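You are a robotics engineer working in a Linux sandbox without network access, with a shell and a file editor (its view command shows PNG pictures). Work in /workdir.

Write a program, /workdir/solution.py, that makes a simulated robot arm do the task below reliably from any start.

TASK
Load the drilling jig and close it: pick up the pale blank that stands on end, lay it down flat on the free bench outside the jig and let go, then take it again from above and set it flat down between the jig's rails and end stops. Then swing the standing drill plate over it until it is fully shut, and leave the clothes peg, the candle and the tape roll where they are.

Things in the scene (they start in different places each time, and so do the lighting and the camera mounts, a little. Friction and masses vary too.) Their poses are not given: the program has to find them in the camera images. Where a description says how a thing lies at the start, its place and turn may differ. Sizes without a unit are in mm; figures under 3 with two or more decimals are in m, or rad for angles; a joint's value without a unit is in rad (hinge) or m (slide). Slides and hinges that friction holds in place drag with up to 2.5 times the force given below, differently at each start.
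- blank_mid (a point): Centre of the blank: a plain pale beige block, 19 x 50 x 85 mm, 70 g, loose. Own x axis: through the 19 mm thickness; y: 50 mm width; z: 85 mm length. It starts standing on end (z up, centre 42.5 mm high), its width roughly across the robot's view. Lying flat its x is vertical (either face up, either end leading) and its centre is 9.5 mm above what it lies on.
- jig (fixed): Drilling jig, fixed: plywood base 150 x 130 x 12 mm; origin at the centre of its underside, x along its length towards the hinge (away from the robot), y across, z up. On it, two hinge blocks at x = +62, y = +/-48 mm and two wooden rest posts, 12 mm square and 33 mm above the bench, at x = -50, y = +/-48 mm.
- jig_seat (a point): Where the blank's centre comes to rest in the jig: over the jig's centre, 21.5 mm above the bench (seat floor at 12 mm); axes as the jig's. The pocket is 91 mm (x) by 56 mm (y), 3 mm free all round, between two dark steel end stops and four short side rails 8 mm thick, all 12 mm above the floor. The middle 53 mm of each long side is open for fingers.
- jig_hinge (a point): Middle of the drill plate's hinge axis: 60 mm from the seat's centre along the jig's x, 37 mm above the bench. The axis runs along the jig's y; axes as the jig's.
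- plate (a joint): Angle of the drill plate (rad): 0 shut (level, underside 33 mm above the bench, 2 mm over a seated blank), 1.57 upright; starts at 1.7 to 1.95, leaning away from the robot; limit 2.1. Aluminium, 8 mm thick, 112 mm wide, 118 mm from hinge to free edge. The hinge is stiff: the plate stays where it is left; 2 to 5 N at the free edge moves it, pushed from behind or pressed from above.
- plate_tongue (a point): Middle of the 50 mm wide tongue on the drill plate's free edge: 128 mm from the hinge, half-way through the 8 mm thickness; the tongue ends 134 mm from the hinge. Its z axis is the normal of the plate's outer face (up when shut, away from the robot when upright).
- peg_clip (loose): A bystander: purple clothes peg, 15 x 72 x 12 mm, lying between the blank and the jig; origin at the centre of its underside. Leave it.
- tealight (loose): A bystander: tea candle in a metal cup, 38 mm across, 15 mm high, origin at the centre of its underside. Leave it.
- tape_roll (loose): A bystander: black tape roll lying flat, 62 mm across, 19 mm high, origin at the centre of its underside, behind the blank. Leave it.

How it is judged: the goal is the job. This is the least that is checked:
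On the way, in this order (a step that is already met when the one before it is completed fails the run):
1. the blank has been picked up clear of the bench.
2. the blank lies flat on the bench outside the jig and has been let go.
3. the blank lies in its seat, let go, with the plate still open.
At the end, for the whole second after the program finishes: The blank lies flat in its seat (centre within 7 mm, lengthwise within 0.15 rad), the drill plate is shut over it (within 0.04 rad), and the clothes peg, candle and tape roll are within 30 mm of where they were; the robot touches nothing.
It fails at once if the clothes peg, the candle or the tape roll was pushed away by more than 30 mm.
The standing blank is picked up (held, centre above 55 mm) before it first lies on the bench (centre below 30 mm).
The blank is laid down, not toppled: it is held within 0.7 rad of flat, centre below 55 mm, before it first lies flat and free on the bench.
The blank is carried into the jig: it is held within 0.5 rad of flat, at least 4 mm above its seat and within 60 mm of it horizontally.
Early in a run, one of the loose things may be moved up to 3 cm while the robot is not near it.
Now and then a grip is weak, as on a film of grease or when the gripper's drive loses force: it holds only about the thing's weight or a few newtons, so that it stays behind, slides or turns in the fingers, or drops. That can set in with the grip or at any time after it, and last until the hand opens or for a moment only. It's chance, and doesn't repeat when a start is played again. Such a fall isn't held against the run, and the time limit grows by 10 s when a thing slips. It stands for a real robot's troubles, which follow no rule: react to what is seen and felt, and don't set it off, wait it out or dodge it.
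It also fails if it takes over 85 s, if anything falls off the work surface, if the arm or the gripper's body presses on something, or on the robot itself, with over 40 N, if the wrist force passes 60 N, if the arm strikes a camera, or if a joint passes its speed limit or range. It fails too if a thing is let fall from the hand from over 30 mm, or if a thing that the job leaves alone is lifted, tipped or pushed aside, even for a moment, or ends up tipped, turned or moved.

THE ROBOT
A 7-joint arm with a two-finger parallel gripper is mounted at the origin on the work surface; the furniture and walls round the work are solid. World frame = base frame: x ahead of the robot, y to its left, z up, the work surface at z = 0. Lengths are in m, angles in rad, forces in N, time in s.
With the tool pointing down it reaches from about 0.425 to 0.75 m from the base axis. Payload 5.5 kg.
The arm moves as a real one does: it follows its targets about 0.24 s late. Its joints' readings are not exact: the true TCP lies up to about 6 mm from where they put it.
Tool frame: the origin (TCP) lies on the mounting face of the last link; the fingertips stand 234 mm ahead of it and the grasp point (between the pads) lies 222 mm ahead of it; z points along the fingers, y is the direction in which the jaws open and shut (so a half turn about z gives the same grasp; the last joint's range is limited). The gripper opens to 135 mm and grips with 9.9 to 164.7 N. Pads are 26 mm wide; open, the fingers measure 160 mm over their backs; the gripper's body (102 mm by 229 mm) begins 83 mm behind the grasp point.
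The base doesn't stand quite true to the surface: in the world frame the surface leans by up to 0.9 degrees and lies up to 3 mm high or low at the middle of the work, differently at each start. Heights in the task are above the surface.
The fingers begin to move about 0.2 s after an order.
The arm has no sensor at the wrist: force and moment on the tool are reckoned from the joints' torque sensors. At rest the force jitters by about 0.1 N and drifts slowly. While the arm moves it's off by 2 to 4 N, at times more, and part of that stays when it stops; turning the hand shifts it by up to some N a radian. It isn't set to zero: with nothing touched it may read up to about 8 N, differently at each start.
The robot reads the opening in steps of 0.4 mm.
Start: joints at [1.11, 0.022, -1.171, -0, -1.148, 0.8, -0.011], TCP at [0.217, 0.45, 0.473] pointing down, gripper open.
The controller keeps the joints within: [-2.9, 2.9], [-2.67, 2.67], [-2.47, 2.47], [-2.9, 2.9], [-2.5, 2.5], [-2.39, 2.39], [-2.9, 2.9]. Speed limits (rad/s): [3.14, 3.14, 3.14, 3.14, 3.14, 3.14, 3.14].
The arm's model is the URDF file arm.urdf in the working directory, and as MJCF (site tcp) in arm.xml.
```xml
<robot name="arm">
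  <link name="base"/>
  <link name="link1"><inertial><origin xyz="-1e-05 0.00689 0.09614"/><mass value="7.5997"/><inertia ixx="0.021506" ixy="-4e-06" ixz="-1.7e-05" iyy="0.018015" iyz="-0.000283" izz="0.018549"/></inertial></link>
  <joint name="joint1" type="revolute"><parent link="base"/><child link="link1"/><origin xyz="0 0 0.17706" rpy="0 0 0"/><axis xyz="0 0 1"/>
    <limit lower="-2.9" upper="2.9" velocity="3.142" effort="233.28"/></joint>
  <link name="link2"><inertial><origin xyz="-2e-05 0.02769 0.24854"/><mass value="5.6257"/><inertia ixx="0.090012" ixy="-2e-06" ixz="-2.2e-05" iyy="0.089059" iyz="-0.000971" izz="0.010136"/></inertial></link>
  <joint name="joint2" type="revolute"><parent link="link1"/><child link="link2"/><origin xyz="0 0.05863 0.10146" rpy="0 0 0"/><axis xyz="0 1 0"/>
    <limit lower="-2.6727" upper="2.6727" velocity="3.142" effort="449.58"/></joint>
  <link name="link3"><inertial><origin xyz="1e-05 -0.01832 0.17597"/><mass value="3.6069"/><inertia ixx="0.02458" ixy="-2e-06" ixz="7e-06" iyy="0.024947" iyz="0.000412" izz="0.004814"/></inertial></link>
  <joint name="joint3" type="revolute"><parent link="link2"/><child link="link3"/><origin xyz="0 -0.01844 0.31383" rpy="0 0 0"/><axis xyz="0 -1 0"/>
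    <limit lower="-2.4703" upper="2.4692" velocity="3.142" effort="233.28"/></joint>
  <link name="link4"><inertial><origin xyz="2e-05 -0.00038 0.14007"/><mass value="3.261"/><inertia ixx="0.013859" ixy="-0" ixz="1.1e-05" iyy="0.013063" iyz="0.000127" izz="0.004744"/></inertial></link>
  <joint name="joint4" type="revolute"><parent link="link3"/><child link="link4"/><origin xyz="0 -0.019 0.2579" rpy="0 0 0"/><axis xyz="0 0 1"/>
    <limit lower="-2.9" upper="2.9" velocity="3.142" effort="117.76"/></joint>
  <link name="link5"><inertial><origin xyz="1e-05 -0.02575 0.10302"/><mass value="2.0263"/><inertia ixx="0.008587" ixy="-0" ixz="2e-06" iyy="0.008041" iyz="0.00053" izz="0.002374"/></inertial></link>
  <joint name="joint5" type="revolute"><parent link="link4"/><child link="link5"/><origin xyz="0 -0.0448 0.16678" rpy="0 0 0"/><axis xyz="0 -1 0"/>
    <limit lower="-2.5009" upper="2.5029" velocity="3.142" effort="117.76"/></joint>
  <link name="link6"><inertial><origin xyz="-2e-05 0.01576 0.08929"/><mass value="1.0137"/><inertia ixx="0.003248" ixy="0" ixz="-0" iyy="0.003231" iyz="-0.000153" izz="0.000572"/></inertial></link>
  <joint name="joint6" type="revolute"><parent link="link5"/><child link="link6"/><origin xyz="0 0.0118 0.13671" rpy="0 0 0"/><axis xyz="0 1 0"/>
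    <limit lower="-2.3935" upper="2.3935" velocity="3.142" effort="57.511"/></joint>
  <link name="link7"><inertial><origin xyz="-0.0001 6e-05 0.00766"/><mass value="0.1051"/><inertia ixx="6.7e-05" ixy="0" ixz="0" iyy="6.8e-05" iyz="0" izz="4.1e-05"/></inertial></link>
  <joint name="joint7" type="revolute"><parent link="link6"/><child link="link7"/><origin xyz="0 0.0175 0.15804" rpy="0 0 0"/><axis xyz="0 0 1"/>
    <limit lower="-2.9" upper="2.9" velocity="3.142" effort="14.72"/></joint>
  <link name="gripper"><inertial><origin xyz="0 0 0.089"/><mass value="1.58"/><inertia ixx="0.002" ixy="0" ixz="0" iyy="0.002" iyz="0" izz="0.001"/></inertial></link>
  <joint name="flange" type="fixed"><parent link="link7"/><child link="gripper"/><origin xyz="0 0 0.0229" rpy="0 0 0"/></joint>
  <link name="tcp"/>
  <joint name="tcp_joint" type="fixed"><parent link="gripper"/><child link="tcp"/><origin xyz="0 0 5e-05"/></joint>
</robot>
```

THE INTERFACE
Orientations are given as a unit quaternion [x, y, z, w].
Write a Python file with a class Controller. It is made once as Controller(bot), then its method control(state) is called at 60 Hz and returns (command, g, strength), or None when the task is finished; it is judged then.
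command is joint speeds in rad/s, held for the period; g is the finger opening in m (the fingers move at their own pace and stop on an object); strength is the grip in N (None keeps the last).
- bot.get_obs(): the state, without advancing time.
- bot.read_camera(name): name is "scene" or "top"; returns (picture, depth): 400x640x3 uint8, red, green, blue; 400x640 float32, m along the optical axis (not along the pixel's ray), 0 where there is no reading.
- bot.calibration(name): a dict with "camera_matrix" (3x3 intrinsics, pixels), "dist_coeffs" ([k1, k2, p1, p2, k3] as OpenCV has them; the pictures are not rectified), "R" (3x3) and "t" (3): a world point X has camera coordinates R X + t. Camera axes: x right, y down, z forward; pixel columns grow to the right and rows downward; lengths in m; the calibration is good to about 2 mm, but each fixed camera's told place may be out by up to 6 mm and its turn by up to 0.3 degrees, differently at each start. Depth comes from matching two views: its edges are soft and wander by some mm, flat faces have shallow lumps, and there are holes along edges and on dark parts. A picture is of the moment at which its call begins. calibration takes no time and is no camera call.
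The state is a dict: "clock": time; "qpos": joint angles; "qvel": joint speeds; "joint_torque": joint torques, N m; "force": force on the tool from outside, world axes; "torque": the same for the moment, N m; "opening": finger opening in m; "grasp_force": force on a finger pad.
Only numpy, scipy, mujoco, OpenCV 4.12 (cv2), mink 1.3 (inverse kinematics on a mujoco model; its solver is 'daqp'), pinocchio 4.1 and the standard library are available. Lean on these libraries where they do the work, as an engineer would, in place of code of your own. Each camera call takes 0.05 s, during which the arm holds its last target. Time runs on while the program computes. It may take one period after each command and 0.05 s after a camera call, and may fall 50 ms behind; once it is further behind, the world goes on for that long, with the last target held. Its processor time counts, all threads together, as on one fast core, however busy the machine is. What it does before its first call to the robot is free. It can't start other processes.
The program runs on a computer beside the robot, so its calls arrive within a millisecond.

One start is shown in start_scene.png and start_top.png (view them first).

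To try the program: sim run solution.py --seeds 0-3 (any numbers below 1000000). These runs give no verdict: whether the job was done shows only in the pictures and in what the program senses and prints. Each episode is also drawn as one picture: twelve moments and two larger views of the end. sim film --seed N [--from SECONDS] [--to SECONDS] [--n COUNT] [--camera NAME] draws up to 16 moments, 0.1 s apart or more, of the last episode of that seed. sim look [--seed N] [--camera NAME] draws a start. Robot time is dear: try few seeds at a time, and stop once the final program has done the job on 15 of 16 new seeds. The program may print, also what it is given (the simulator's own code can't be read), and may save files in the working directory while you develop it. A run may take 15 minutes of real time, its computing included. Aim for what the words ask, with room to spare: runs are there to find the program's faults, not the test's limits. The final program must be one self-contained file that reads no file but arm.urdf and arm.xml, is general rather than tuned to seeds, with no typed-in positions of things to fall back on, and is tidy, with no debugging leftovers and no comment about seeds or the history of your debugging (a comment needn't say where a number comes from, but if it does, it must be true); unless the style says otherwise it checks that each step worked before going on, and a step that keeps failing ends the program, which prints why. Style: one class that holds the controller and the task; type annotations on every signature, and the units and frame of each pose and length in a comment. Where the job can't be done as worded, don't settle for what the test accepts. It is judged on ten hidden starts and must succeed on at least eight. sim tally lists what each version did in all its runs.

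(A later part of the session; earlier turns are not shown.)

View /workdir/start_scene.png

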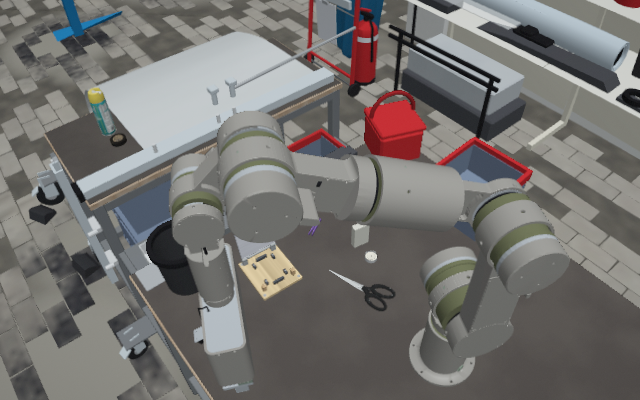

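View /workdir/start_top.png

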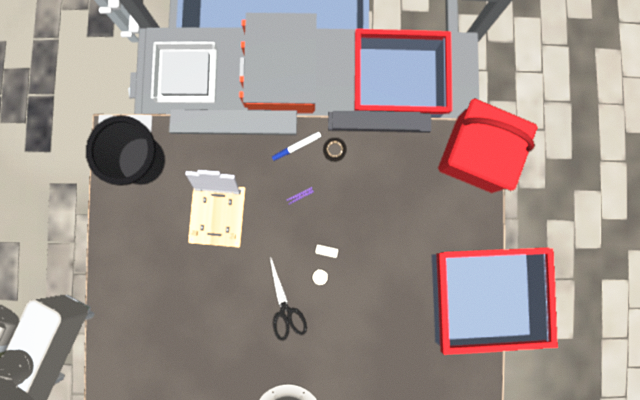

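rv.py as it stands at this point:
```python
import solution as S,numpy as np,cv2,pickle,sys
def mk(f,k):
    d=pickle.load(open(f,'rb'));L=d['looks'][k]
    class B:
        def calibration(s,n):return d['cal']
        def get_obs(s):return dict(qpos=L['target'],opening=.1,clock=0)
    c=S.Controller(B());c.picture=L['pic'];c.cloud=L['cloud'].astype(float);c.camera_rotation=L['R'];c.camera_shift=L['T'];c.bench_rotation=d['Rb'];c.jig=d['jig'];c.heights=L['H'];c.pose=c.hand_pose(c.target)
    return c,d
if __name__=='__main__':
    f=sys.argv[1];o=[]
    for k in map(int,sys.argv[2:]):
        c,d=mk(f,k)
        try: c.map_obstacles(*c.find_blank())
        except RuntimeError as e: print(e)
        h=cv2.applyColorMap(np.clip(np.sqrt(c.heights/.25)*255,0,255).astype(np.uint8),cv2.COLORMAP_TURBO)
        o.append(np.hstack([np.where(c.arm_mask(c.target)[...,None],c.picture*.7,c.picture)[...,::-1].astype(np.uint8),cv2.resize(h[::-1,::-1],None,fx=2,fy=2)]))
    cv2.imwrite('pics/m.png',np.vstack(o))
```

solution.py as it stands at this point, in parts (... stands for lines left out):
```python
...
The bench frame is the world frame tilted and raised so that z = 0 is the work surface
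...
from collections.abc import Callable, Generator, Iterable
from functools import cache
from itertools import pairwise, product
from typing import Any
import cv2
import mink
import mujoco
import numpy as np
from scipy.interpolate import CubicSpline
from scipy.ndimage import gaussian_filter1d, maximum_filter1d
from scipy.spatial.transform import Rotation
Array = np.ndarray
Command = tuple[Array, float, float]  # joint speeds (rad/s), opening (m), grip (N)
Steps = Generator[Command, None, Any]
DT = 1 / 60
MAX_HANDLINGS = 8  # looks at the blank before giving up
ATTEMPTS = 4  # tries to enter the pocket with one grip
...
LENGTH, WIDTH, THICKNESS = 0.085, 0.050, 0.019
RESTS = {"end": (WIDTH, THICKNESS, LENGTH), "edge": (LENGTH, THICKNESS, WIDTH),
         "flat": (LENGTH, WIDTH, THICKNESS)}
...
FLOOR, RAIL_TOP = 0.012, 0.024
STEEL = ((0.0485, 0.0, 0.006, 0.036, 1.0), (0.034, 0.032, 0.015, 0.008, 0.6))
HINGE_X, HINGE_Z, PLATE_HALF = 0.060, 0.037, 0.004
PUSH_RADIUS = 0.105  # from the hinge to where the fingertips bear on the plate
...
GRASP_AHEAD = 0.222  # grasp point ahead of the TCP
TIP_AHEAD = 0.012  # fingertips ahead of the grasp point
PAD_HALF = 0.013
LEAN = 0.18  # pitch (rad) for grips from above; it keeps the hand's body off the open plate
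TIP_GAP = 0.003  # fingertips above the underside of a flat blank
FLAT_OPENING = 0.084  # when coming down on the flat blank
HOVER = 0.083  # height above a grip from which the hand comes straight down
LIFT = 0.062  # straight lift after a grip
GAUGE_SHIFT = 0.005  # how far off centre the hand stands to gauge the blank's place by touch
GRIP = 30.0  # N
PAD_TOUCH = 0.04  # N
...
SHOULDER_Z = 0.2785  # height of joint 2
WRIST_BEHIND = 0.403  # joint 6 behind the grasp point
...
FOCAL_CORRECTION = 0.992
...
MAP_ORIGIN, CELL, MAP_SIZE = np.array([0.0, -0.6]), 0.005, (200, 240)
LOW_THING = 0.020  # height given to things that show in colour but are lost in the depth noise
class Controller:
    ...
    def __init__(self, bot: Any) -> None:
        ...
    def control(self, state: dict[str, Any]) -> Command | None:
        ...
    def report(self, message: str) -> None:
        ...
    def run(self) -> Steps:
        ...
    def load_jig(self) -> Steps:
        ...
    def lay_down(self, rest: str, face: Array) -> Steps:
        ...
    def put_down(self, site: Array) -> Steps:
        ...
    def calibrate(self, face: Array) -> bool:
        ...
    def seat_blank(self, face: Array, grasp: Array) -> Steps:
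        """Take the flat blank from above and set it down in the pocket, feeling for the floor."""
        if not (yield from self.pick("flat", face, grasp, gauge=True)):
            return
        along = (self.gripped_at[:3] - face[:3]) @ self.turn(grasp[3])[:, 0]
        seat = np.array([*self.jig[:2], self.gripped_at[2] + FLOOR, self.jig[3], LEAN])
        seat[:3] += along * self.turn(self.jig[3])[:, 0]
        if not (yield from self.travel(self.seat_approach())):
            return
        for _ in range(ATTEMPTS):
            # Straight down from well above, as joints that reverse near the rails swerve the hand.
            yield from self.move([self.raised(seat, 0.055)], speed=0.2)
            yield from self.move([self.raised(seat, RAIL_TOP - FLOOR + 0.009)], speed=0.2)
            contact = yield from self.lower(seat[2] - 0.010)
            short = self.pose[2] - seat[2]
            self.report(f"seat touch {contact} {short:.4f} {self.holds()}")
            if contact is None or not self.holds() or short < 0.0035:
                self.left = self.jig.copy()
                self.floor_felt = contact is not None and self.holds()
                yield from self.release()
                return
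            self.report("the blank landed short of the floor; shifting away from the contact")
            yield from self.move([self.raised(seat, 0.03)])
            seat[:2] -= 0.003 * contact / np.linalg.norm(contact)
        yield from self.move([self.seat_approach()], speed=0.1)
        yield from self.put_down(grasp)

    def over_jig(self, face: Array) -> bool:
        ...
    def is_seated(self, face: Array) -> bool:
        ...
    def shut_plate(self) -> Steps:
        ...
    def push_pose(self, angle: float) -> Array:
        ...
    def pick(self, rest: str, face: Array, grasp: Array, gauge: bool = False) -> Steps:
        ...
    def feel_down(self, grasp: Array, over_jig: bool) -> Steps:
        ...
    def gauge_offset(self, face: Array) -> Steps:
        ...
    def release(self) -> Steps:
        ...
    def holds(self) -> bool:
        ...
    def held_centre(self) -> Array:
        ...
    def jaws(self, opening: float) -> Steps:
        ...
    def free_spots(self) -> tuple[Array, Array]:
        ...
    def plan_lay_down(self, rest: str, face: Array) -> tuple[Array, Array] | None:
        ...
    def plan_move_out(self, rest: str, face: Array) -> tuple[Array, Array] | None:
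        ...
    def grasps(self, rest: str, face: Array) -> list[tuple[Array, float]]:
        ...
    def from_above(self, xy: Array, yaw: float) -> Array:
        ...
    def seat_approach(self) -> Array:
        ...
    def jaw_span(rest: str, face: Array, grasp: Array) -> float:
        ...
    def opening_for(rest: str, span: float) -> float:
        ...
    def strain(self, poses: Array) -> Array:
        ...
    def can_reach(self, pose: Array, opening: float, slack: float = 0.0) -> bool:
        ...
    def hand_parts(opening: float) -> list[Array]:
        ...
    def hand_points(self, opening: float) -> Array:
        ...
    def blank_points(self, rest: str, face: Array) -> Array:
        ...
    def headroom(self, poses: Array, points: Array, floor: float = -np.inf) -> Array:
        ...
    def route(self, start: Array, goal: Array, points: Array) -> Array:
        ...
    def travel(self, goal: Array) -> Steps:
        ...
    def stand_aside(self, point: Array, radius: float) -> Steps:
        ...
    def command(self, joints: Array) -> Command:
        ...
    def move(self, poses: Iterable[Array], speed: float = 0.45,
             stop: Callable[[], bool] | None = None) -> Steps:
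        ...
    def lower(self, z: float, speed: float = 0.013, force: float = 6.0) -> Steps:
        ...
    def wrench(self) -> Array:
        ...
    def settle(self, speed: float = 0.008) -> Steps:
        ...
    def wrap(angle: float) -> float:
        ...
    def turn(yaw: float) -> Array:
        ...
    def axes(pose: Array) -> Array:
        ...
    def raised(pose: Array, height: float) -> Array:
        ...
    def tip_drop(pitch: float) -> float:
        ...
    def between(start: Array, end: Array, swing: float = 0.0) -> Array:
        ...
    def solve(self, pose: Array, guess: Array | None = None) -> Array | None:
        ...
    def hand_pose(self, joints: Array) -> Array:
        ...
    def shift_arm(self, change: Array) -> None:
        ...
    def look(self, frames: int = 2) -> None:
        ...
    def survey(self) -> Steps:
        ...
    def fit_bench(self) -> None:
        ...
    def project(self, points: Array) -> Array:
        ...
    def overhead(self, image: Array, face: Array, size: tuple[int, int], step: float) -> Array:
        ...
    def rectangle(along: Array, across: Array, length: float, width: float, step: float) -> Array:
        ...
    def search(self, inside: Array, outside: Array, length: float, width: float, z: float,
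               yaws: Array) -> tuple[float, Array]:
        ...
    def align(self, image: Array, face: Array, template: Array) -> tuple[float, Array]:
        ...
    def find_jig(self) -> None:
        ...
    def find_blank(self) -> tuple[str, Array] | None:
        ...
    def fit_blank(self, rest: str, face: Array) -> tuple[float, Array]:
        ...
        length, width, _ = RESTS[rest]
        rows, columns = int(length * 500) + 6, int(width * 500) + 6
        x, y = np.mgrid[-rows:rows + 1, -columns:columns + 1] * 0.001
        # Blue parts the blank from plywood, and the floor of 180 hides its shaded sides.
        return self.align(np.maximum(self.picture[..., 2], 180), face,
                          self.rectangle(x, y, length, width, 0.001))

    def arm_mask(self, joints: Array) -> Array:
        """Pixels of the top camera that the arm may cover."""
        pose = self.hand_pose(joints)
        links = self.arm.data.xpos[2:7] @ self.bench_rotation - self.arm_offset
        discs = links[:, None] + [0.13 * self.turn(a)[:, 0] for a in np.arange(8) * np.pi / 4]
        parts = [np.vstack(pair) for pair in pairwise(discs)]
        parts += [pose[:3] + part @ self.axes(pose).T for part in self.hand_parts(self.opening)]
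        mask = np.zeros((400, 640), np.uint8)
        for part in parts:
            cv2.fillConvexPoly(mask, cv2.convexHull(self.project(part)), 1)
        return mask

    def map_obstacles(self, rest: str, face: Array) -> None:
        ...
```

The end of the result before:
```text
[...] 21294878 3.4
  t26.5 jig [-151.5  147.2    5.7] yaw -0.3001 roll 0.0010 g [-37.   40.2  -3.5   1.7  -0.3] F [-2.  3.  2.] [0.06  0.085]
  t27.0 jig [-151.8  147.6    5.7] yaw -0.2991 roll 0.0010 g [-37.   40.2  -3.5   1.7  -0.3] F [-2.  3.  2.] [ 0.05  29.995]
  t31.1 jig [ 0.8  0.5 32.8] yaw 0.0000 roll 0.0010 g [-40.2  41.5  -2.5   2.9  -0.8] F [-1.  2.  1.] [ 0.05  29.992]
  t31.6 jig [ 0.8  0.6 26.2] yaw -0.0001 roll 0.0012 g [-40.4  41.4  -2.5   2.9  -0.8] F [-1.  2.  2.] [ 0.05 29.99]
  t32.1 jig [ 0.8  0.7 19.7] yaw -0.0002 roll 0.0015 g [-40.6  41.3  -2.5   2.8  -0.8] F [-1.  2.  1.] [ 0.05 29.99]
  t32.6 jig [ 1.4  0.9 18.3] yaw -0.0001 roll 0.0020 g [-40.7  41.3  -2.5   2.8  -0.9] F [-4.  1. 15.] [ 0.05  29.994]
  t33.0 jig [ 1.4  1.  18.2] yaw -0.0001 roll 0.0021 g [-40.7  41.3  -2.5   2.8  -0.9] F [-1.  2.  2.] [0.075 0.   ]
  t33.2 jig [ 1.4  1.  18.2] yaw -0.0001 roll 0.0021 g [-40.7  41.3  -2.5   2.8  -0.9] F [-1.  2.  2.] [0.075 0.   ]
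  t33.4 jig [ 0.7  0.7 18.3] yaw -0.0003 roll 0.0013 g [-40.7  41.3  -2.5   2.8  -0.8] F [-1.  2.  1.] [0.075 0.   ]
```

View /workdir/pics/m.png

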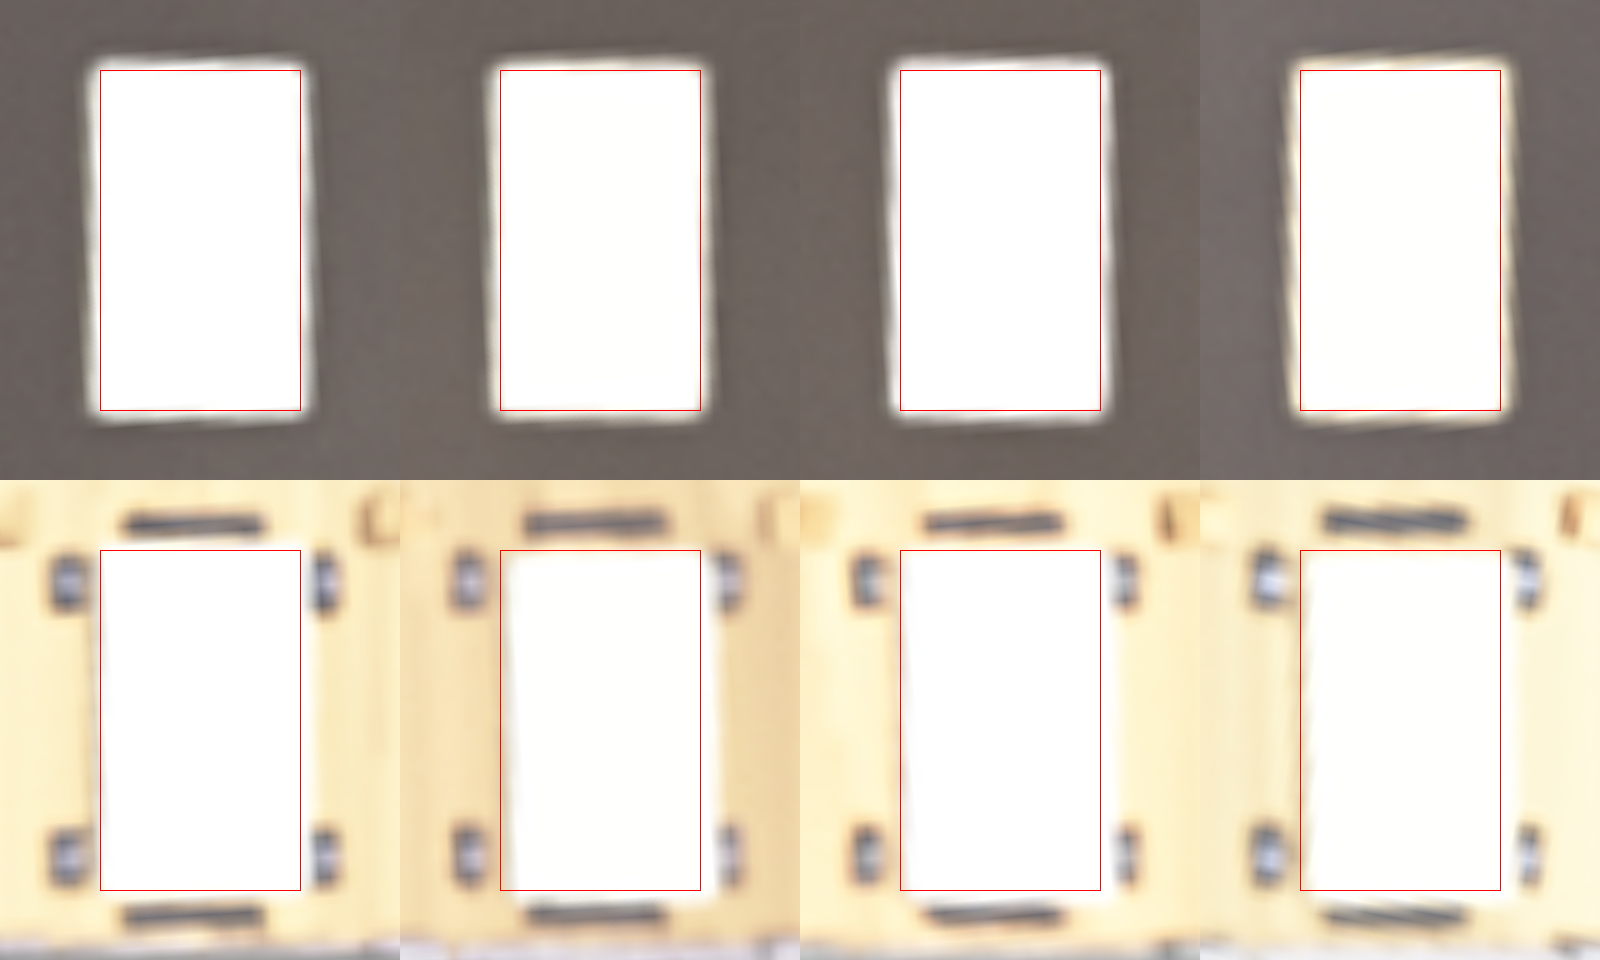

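```bash
cd /workdir; python3 - <<'E'
s=open('solution.py').read()
def rep(a,b):
    global s
    assert s.count(a)==1,a
    s=s.replace(a,b)
rep('''        seat[:3] += along * self.turn(self.jig[3])[:, 0]
''','''        # Carried sideways, the blank tends to end up about 2 mm short of where it is aimed.
        axes = self.turn(self.jig[3])
        extra = np.clip(0.02 * (self.jig[:3] - face[:3]) @ axes[:, 1], -0.002, 0.002)
        seat[:3] += axes @ [along, extra, 0.0]
''')
open('solution.py','w').write(s)
E
cat solution.py devtail.py > dev.py; sim run dev.py --seeds 11,13,17,23,25,30 | grep -vE "scores|drawn|printed|plate seen|gripped 0.049. 30"
```

```text
seed 11: ran (47.59 s, 4.12 s of it while the program computed)
  peaks (forces smoothed over 0.04 s; joint_speed as a share of its limit): {'wrist_N': 23.87, 'joint_speed': 0.45}
      0.1 s  jig [ 0.3668  0.25    0.012  -0.1883] match 0.94
      4.4 s  blank seen: end at [ 0.4618 -0.1718  0.085   2.1062]
      4.4 s  grasp [ 0.471 -0.166  0.046  0.535 -0.785] site [ 0.4    0.4    0.021 -0.788  0.785]
      8.7 s  gripped 0.0500 29.9
     17.5 s  touch True -0.0049 True
     19.9 s  blank seen: flat at [0.3919 0.398  0.019  2.35  ]
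     19.9 s  miss 0.0084 0.0078 askew -0.002
     24.7 s  feel -0.0007
     26.9 s  gauge -0.0000 0.04
     32.8 s  seat touch [ 0.01640016 -0.0373613 ] -0.0007 True
     35.9 s  blank seen: flat at [0.3691 0.2528 0.031  2.9573]
     35.9 s  in jig frame [0.0017 0.0031]
     44.1 s  plate touch [-0.01813778 -0.01321586] -0.0016
     46.2 s  done: the blank is seated and the plate is shut
    /workdir/data/r_21409364.pkl
seed 13: ran (46.03 s, 3.82 s of it while the program computed)
  peaks (forces smoothed over 0.04 s; joint_speed as a share of its limit): {'wrist_N': 26.25, 'joint_speed': 0.46}
      0.1 s  jig [ 0.575   0.2095  0.012  -0.0836] match 0.97
      4.3 s  blank seen: end at [ 0.4249 -0.1824  0.085   2.0495]
      4.3 s  grasp [ 0.435 -0.177  0.046  0.479 -0.785] site [ 0.425  0.35   0.021 -0.084  0.785]
      8.3 s  gripped 0.0489 30.0
     14.9 s  touch True 0.0110 True
     17.4 s  blank seen: flat at [ 0.4335  0.3534  0.019  -0.0853]
     17.4 s  miss -0.0031 -0.0032 askew -0.002
     22.2 s  feel 0.0023
     24.4 s  gauge -0.0014 0.24
     30.7 s  seat touch [ 0.00932234 -0.02721798] -0.0002 True
     34.0 s  blank seen: flat at [ 0.5759  0.21    0.031  -0.079 ]
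     34.0 s  in jig frame [0.0009 0.0006]
     42.3 s  plate touch [-0.03758228 -0.00400311] -0.0004
     44.6 s  done: the blank is seated and the plate is shut
    /workdir/data/r_21406731.pkl
seed 17: ran (47.32 s, 3.85 s of it while the program computed)
  peaks (forces smoothed over 0.04 s; joint_speed as a share of its limit): {'wrist_N': 24.59, 'joint_speed': 0.46}
      0.1 s  jig [ 0.5222  0.058   0.012  -0.0308] match 0.95
      4.8 s  blank seen: end at [ 0.4549 -0.2722  0.085   1.3202]
      4.8 s  grasp [ 0.466 -0.275  0.046 -0.251 -0.611] site [ 0.475  0.225  0.021 -0.331  0.96 ]
      9.2 s  gripped 0.0500 30.0
     16.9 s  touch True -0.0016 True
     19.4 s  blank seen: flat at [0.4698 0.2291 0.019  2.8093]
     19.4 s  miss 0.0116 -0.0013 askew -0.001
     24.1 s  feel 0.0035
     26.2 s  gauge -0.0008 0.12
     32.2 s  seat touch [ 0.00846864 -0.01563961] 0.0002 True
     35.4 s  blank seen: flat at [ 0.524   0.0582  0.031  -0.0284]
     35.4 s  in jig frame [0.0018 0.0003]
     43.7 s  plate touch [-0.02286562  0.01523123] -0.0003
     45.9 s  done: the blank is seated and the plate is shut
    /workdir/data/r_21406767.pkl
seed 23: stopped at 9.27 s: the arm or the gripper's body pressed on something with over 40 N (gripper body/arm wrist3 on tin_case_c1) (9.27 s, 1.97 s of it while the program computed)
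  peaks (forces smoothed over 0.04 s; joint_speed as a share of its limit): {'wrist_N': 42.19, 'joint_speed': 0.45}
      0.0 s  jig [ 0.5646  0.1548  0.012  -0.156 ] match 0.95
      5.0 s  blank seen: end at [ 0.6154 -0.3135  0.085   1.6219]
      5.0 s  grasp [ 0.615 -0.314  0.069 -1.52   0.   ] site [ 0.6   -0.275  0.069 -2.001  0.   ]
seed 25: ran (62.48 s, 4.49 s of it while the program computed)
  peaks (forces smoothed over 0.04 s; joint_speed as a share of its limit): {'wrist_N': 25.09, 'joint_speed': 0.46}
      0.0 s  jig [ 0.4708  0.0976  0.012  -0.0307] match 0.96
      4.1 s  blank seen: end at [ 0.4913 -0.1181  0.085   0.8438]
      4.1 s  grasp [ 0.5   -0.125  0.046 -0.727 -0.698] site [ 0.45   0.275  0.021 -0.331  0.873]
     15.8 s  touch True -0.0007 True
     18.2 s  blank seen: flat at [0.4412 0.2698 0.019  2.6986]
     18.2 s  miss 0.0113 0.0088 askew -0.112
     18.2 s  grasp [ 0.441  0.27   0.017 -0.443  0.18 ] site [ 0.475  0.275  0.017 -0.031  0.18 ]
     22.8 s  feel 0.0039
     24.9 s  gripped 0.0500 29.8
     29.9 s  touch True 0.0010 True
     33.1 s  blank seen: flat at [ 0.475   0.2745  0.019  -0.0019]
     33.1 s  miss 0.0007 0.0009 askew 0.029
     38.2 s  feel 0.0002
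     40.5 s  gauge 0.0002 0.08
     46.6 s  seat touch [ 0.00782342 -0.03670354] -0.0012 True
     50.2 s  blank seen: flat at [ 0.4723  0.0973  0.031  -0.0227]
     50.2 s  in jig frame [ 0.0016 -0.0002]
     58.9 s  plate touch [-0.02404999  0.00023301] -0.0019
     61.1 s  done: the blank is seated and the plate is shut
    /workdir/data/r_21435570.pkl
seed 30: ran (60.26 s, 4.42 s of it while the program computed)
  peaks (forces smoothed over 0.04 s; joint_speed as a share of its limit): {'wrist_N': 23.2, 'joint_speed': 0.47}
      0.0 s  jig [0.5723 0.1755 0.012  0.0679] match 0.97
      4.5 s  blank seen: end at [ 0.6199 -0.1149  0.085   1.3186]
      4.5 s  grasp [ 0.609 -0.112  0.046 -0.252  0.785] site [ 0.35   0.25   0.021  0.068 -0.785]
     16.3 s  touch True 0.0058 True
     19.2 s  blank seen: flat at [0.3374 0.248  0.019  0.0708]
     19.2 s  miss 0.0082 0.0013 askew 0.003
     24.6 s  feel -0.0000
     26.9 s  gauge 0.0017 0.05
     27.4 s  gripped 0.0500 3.6
     27.4 s  the grip failed
     30.8 s  blank seen: flat at [0.3368 0.2519 0.019  0.0801]
     30.8 s  in jig frame [-0.2297  0.0922]
     36.2 s  feel 0.0000
     38.4 s  gauge -0.0001 0.05
     44.4 s  seat touch [ 0.00248941 -0.02965479] 0.0011 True
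     47.9 s  blank seen: flat at [0.5745 0.1775 0.031  0.0756]
     47.9 s  in jig frame [0.0023 0.0019]
     56.3 s  plate touch [-0.01015911  0.00469095] 0.0006
     58.9 s  done: the blank is seated and the plate is shut
    /workdir/data/r_21473788.pkl
6 run
```

```bash
cd /workdir; cat > an7.py <<'E'
from rv import *
o=[]
for f in '21406731 21406767 21435570 21473788 21409364 21303592 21288370 21294878'.split():
    c,d=mk(f'data/r_{f}.pkl',2);p=c.pose;c.arm_offset=d['log'][5,30:33];p=c.hand_pose(c.target);print(p.round(3))
    A=c.axes(p);u,v=c.project(p[None,:3])[0]
    S_=5;im=cv2.resize(c.picture[v-45:v+45,u-45:u+45,::-1].astype(np.uint8),None,fx=S_,fy=S_,interpolation=cv2.INTER_CUBIC)
    pts=[(x,y,.012) for x in(-.013,.013) for y in(-.0675,.0675)]+[(x,y,-.083) for x in(-.051,.051) for y in(-.1145,.1145)]
    for q in c.project(p[:3]+np.array(pts)@A.T): cv2.circle(im,(int((q[0]-u+45.5)*S_),int((q[1]-v+45.5)*S_)),2,(0,0,255),-1)
    o.append(im)
cv2.imwrite('pics/m.png',np.vstack([np.hstack(o[:4]),np.hstack(o[4:])]))
E
python3 an7.py; sim film --seed 23 --from 6.5 --to 9.3 --n 4 --camera scene; ls -t pics | head -3
```

View /workdir/pics/m.png

```text
[ 0.463 -0.11   0.133  0.954 -0.8  ]
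[ 0.495 -0.234  0.133  0.761 -0.8  ]
[ 0.518 -0.07   0.176  1.064 -0.8  ]
[ 0.644 -0.065  0.133  1.117 -0.8  ]
[ 0.494 -0.127  0.133  0.944 -0.8  ]
[ 0.554 -0.232  0.133  0.815 -0.8  ]
[ 0.549 -0.104  0.133  1.018 -0.8  ]
[ 0.496 -0.192  0.133  0.83  -0.8  ]
picture: /workdir/pics/part_0_23.png
part_0_23.png
m.png
film_65_30.png
```

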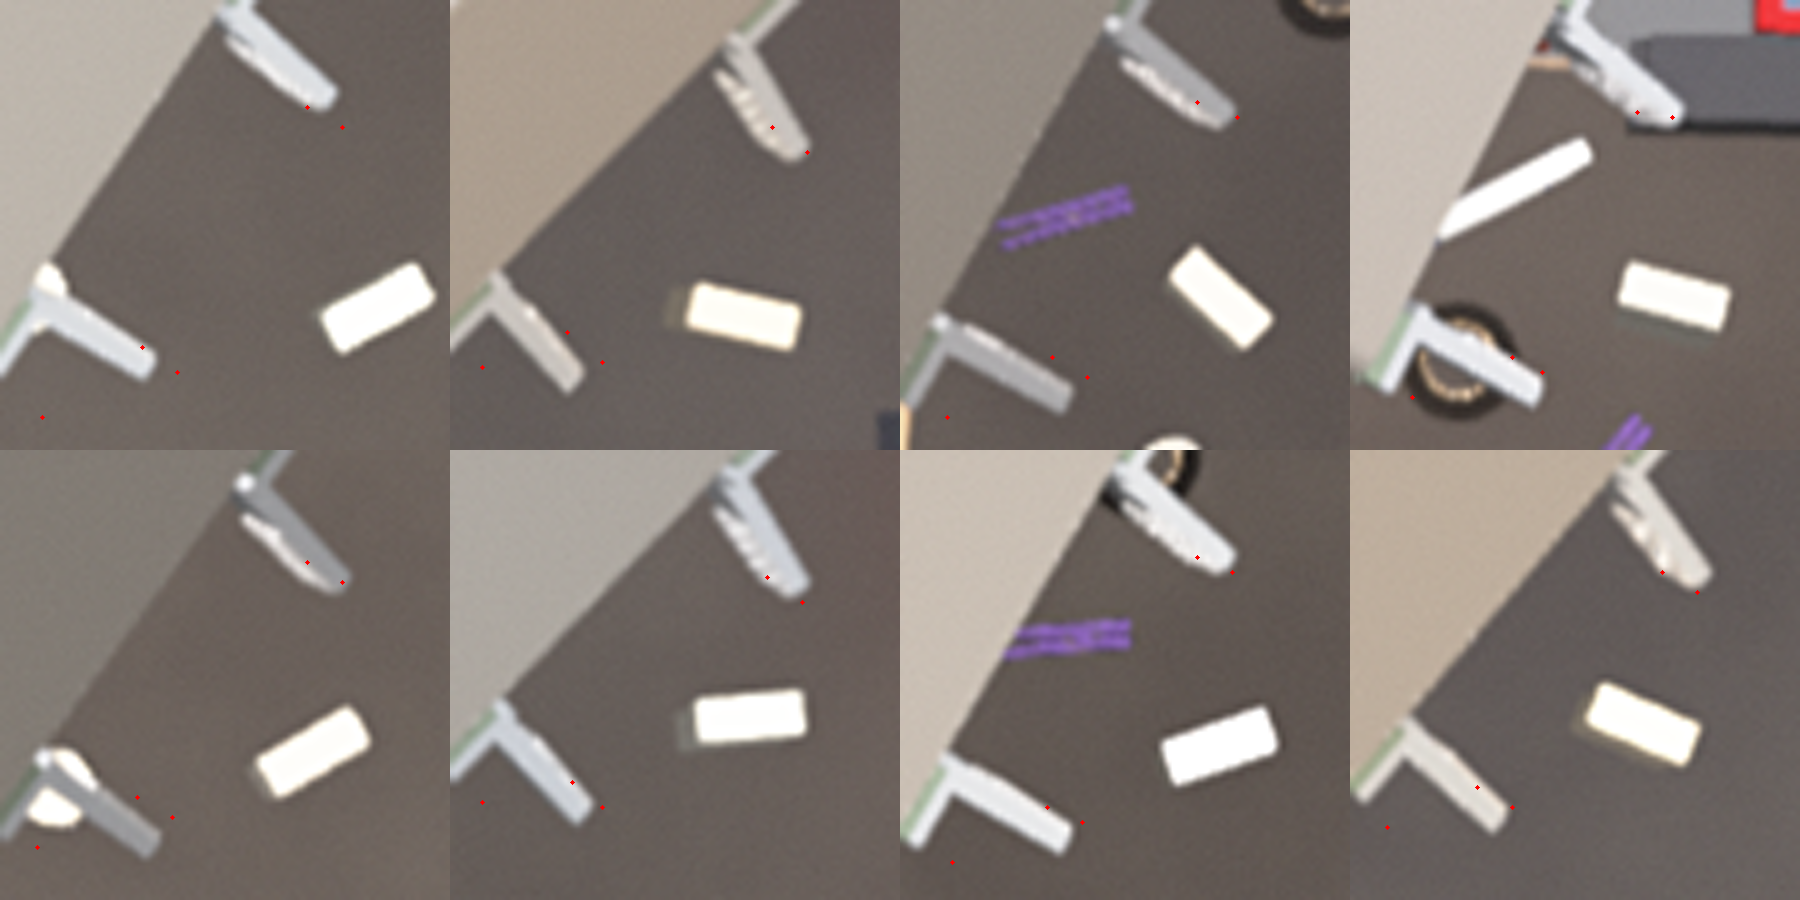

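```bash
cd /workdir; python3 - <<'E'
s=open('solution.py').read()
def rep(a,b):
    global s
    assert s.count(a)==1,a
    s=s.replace(a,b)
rep("    def arm_mask(",'''    def sight_fingers(self, empty: Array) -> None:
        """Correct the arm's offset by where the fingertips hide parts of the earlier picture `empty`."""
        gain = np.median(self.picture[::8, ::8] / (empty[::8, ::8] + 1), axis=(0, 1))
        hidden = np.abs(self.picture - np.minimum(gain * empty, 255)).max(axis=2) > 28
        pose = self.hand_pose(self.state["qpos"])
        axes, camera = self.turn(pose[3]), -self.camera_shift @ self.camera_rotation
        tips = pose[:3] + TIP_AHEAD * self.axes(pose)[:, 2]
        template, pad = np.zeros((51, 211), np.float32), 18  # 1 mm cells, level with the tips
        for finger in self.hand_parts(self.opening)[2:]:
            rays = pose[:3] + finger @ self.axes(pose).T - camera
            shadow = (camera + rays * (tips[2] - camera[2]) / rays[:, 2:] - tips) @ axes
            cells = np.rint(shadow[:, 1::-1] * 1000 + [105, 25]).astype(np.int32)
            cv2.fillConvexPoly(template, cv2.convexHull(cells), 1.0)
        view = self.overhead(hidden, np.array([*tips, pose[3]]), (51 + 2 * pad, 211 + 2 * pad), 0.001)
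        _, match, _, (across, along) = cv2.minMaxLoc(
            cv2.matchTemplate(view, template, cv2.TM_CCOEFF_NORMED))
        self.report(f"fingers {match:.2f} {axes @ [pad - along, pad - across, 0]}")
        if match > 0.6:
            self.shift_arm(axes @ [pad - along, pad - across, 0] * 0.001)

    def arm_mask(''')
open('solution.py','w').write(s)
E
cat > an8.py <<'E'
from rv import *
np.set_printoptions(suppress=True,precision=1,linewidth=200)
for f in '21406731 21406767 21435570 21473788 21409364 21303592 21288370 21294878 21289779'.split():
    c,d=mk(f'data/r_{f}.pkl',2);L=d['log'];c.arm_offset=L[5,30:33].copy();c.opening=.135
    c.state['qpos']=L[np.searchsorted(L[:,0],d['looks'][2]['t']),1:8]
    c.sight_fingers(d['looks'][1]['pic']);print('     final offset',L[-1,30:33]*1000)
    for k in range(1,len(d['looks'])-1):
        c,_=mk(f'data/r_{f}.pkl',k);c.report=lambda m:None;r=c.find_blank()
        if r: 
            v=c.overhead(c.picture,r[1],(8,3),.004).mean((0,1));b=np.median(c.picture[abs(c.cloud[...,2])<.004],0);w=c.overhead(c.picture,c.jig,(10,10),.004).mean((0,1))
            print('        ',r[0],v,b,(v/b).round(2),'jig',w)
E
python3 an8.py
```

View /workdir/pics/part_0_23.png

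```text
  0.0 s  fingers 0.95 [-5.7 -4.6  0. ]
     final offset [-2.  -4.5  2.9]
         end [255. 255. 255.] [122. 111. 105.] [2.1 2.3 2.4] jig [253.4 241.4 206. ]
         end [255.  254.6 253.7] [109.   99.5  94. ] [2.3 2.6 2.7] jig [209.6 191.1 161.2]
         end [255.  254.6 253.8] [109.  99.  94.] [2.3 2.6 2.7] jig [207.8 189.4 159.5]
         flat [255.  255.  254.7] [120. 109. 103.] [2.1 2.3 2.5] jig [253.  239.3 202.3]
         flat [255. 255. 254.] [116. 106. 100.] [2.2 2.4 2.5] jig [255.  255.  254.1]
  0.0 s  fingers 0.96 [ 7.  -4.4  0. ]
     final offset [ 4.8 -3.8  2. ]
         end [255.  254.7 252.5] [110.5 102.5  99.5] [2.3 2.5 2.5] jig [249.8 237.9 200.2]
         end [254.5 253.4 246.5] [101.   93.5  91. ] [2.5 2.7 2.7] jig [179.9 166.4 151.3]
         end [254.4 253.4 246.6] [101.  94.  91.] [2.5 2.7 2.7] jig [182.2 168.5 153. ]
         flat [255.  254.  249.9] [106.5  98.5  95.5] [2.4 2.6 2.6] jig [246.8 232.4 192. ]
         flat [255.  253.4 248.2] [102.5  95.   92.5] [2.5 2.7 2.7] jig [255.  253.5 248.3]
  0.0 s  fingers 0.95 [ 6.7 -0.3  0. ]
     final offset [ 0.4  1.  11.4]
         end [255.  255.  253.8] [108.5  98.5  94.5] [2.3 2.6 2.7] jig [243.8 222.9 181.6]
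         end [254.2 252.9 248.7] [97.  88.  84.5] [2.6 2.9 2.9] jig [171.4 154.4 134.5]
         end [254.2 252.9 248.7] [97. 88. 84.] [2.6 2.9 3. ] jig [176.7 158.4 136.8]
         flat [255. 254. 252.] [105.   95.   91.5] [2.4 2.7 2.8] jig [239.7 217.1 175.2]
         flat [255. 254. 252.] [105.  95.  91.] [2.4 2.7 2.8] jig [239.9 217.4 175.5]
         flat [255. 254. 252.] [104.5  95.   91. ] [2.4 2.7 2.8] jig [239.6 217.  175.1]
         flat [255.  254.  251.8] [103.   93.5  90. ] [2.5 2.7 2.8] jig [255.  254.  251.8]
  0.0 s  fingers 0.96 [6.7 2.3 0. ]
     final offset [ 3.9  3.2 -5.4]
         end [254.8 254.5 253.5] [116.5 105.5  99. ] [2.2 2.4 2.6] jig [253.9 246.1 205.5]
         end [253.8 252.9 250.1] [108.5  98.   92. ] [2.3 2.6 2.7] jig [251.7 238.8 191.1]
         end [253.8 252.9 250.1] [108.  98.  92.] [2.3 2.6 2.7] jig [251.7 238.6 191. ]
         flat [254.  253.  250.9] [114.5 103.5  97.5] [2.2 2.4 2.6] jig [253.3 244.1 200.9]
         flat [254.  253.  250.8] [114.5 103.5  97.5] [2.2 2.4 2.6] jig [253.4 244.2 200.9]
         flat [254. 253. 250.] [111.5 100.5  94.5] [2.3 2.5 2.7] jig [253.9 252.9 249.9]
  0.0 s  fingers 0.96 [10.   0.2  0. ]
     final offset [ 8.5  2.5 -2.3]
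         end [255.  254.4 253.2] [118.  107.5 101. ] [2.2 2.4 2.5] jig [254.5 249.9 216.6]
         end [254.3 253.5 250.5] [111.  101.   94.5] [2.3 2.5 2.7] jig [223.4 214.1 201.8]
         end [254.3 253.5 250.4] [111. 101.  94.] [2.3 2.5 2.7] jig [223.  213.7 201.5]
         flat [255.  254.  252.3] [117.5 106.5 100. ] [2.2 2.4 2.5] jig [254.3 249.5 215.3]
         flat [255.  254.  252.8] [118.  107.  100.5] [2.2 2.4 2.5] jig [254.6 253.6 252.1]
  0.0 s  fingers 0.83 [-2.  -3.6  0. ]
     final offset [0.  1.8 9.9]
         end [255.  255.  254.7] [111.5 101.5  96.5] [2.3 2.5 2.6] jig [248.2 228.3 184.6]
         end [254.6 254.5 253.6] [102.  93.  88.] [2.5 2.7 2.9] jig [188.4 178.1 166.5]
         end [254.6 254.5 253.6] [102.  93.  88.] [2.5 2.7 2.9] jig [189.2 178.2 165. ]
         end [255.  254.8 254.3] [105.5  96.5  91.5] [2.4 2.6 2.8] jig [243.1 219.5 174. ]
         end [255.  254.7 254.3] [106.  96.  92.] [2.4 2.7 2.8] jig [243.2 219.7 174.1]
         flat [255.  255.  254.3] [110.  100.5  95. ] [2.3 2.5 2.7] jig [247.3 226.7 182.5]
         flat [255. 255. 254.] [106.   96.5  92. ] [2.4 2.6 2.8] jig [254.7 254.6 253.6]
  0.0 s  fingers 0.96 [3.6 0.1 0. ]
     final offset [ 2.5  0.5 -0.6]
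         end [255. 255. 255.] [114.  103.5  97.5] [2.2 2.5 2.6] jig [254.7 247.7 214.2]
         end [255. 255. 255.] [99.5 90.  84.5] [2.6 2.8 3. ] jig [205.9 191.  166.7]
         end [255. 255. 255.] [99. 90. 84.] [2.6 2.8 3. ] jig [202.9 189.  167.2]
         flat [255. 255. 255.] [113.  102.5  96. ] [2.3 2.5 2.7] jig [254.5 246.8 212.1]
         flat [255. 255. 255.] [108.5  98.5  92.5] [2.3 2.6 2.8] jig [255. 255. 255.]
  0.0 s  fingers 0.79 [0.6 2.2 0. ]
     final offset [2.6 1.8 5.6]
         end [255.  255.  254.6] [114. 106. 103.] [2.2 2.4 2.5] jig [251.1 240.4 204.7]
         end [255.  254.8 252.6] [102.   94.5  92. ] [2.5 2.7 2.8] jig [243.2 226.3 183.8]
         end [255.  254.8 252.6] [102.  94.  92.] [2.5 2.7 2.8] jig [243.1 226.2 183.7]
         flat [255. 255. 254.] [113.  105.  102.5] [2.3 2.4 2.5] jig [250.8 239.6 203.5]
         flat [255. 255. 254.] [112.  104.  101.5] [2.3 2.5 2.5] jig [254.9 254.8 253.6]
  0.0 s  fingers 0.81 [ 3.1 -0.6  0. ]
     final offset [ 0.9 -0.8  0.6]
         end [255. 255. 255.] [109.5 101.5  98. ] [2.3 2.5 2.6] jig [252.6 241.5 202.4]
         end [254.6 254.6 254.6] [94.5 88.  84.5] [2.7 2.9 3. ] jig [209.8 191.  153.6]
         end [254.6 254.6 254.6] [95. 88. 84.] [2.7 2.9 3. ] jig [204.1 185.7 150.4]
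         flat [255. 255. 255.] [109. 101.  97.] [2.3 2.5 2.6] jig [252.5 241.  201.5]
         flat [255. 255. 255.] [108.  100.   96.5] [2.4 2.5 2.6] jig [255. 255. 255.]
```

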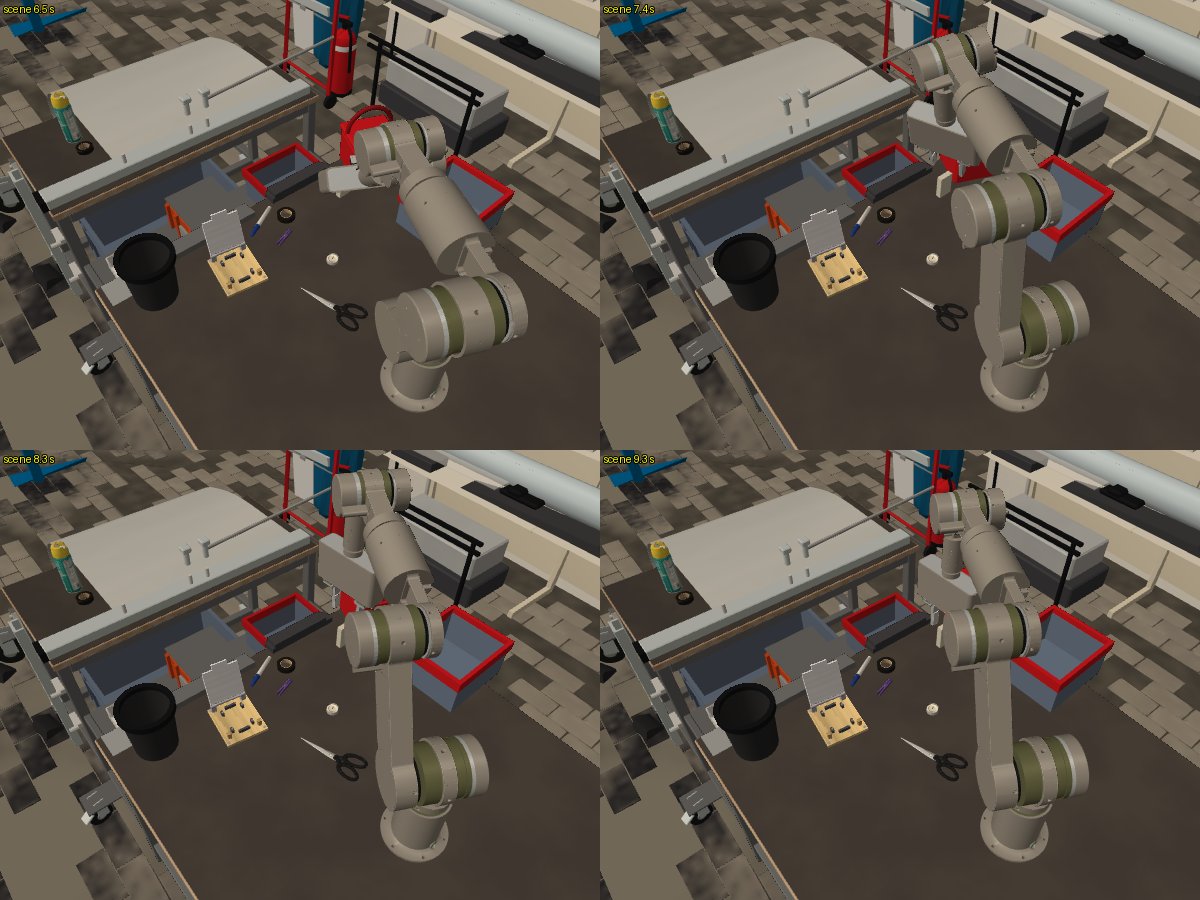

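```bash
cd /workdir; cat > an9.py <<'E'
from rv import *
import glob
for f in sorted(glob.glob('data/r_2*.pkl')):
    d=pickle.load(open(f,'rb'))
    if len(d['looks'])<4: continue
    c,_=mk(f,-2);c0,_=mk(f,1);e,_=mk(f,-1);F=c.jig+[0,0,.019,0]
    g=lambda c,F=F,s=(13,7):np.median(c.overhead(c.cloud[...,2],F,s,.004))*1000
    z0=d['looks'][0]['cloud'][...,2]
    print(f,round(g(c),1),round(g(c0),1),round(g(c)-g(c0),1),'plate',round(g(e),1))
E
python3 an9.py
```

```text
data/r_20498439.pkl 27.4 8.4 19.0 plate 36.6
data/r_20503298.pkl 28.6 337.7 -309.1 plate 38.8
data/r_20507915.pkl 27.7 336.0 -308.3 plate 37.2
data/r_20516288.pkl 29.8 574.7 -545.0 plate 39.8
data/r_20905414.pkl 27.8 337.0 -309.2 plate 38.4
data/r_20908293.pkl 27.1 35.2 -8.1 plate 39.1
data/r_20912540.pkl 30.0 404.7 -374.7 plate 41.2
data/r_20928976.pkl 29.4 539.2 -509.8 plate 38.9
data/r_21288370.pkl 28.3 10.4 17.9 plate 39.4
data/r_21289779.pkl 31.8 11.0 20.9 plate 40.9
data/r_21294878.pkl 29.2 10.2 19.0 plate 39.3
data/r_21303592.pkl 28.6 8.9 19.6 plate 39.1
data/r_21406731.pkl 29.5 9.8 19.7 plate 38.2
data/r_21406767.pkl 27.5 7.3 20.2 plate 38.4
data/r_21409364.pkl 26.1 5.0 21.1 plate 35.7
data/r_21435570.pkl 27.8 8.5 19.3 plate 38.0
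data/r_21473788.pkl 29.4 10.2 19.2 plate 37.6
```

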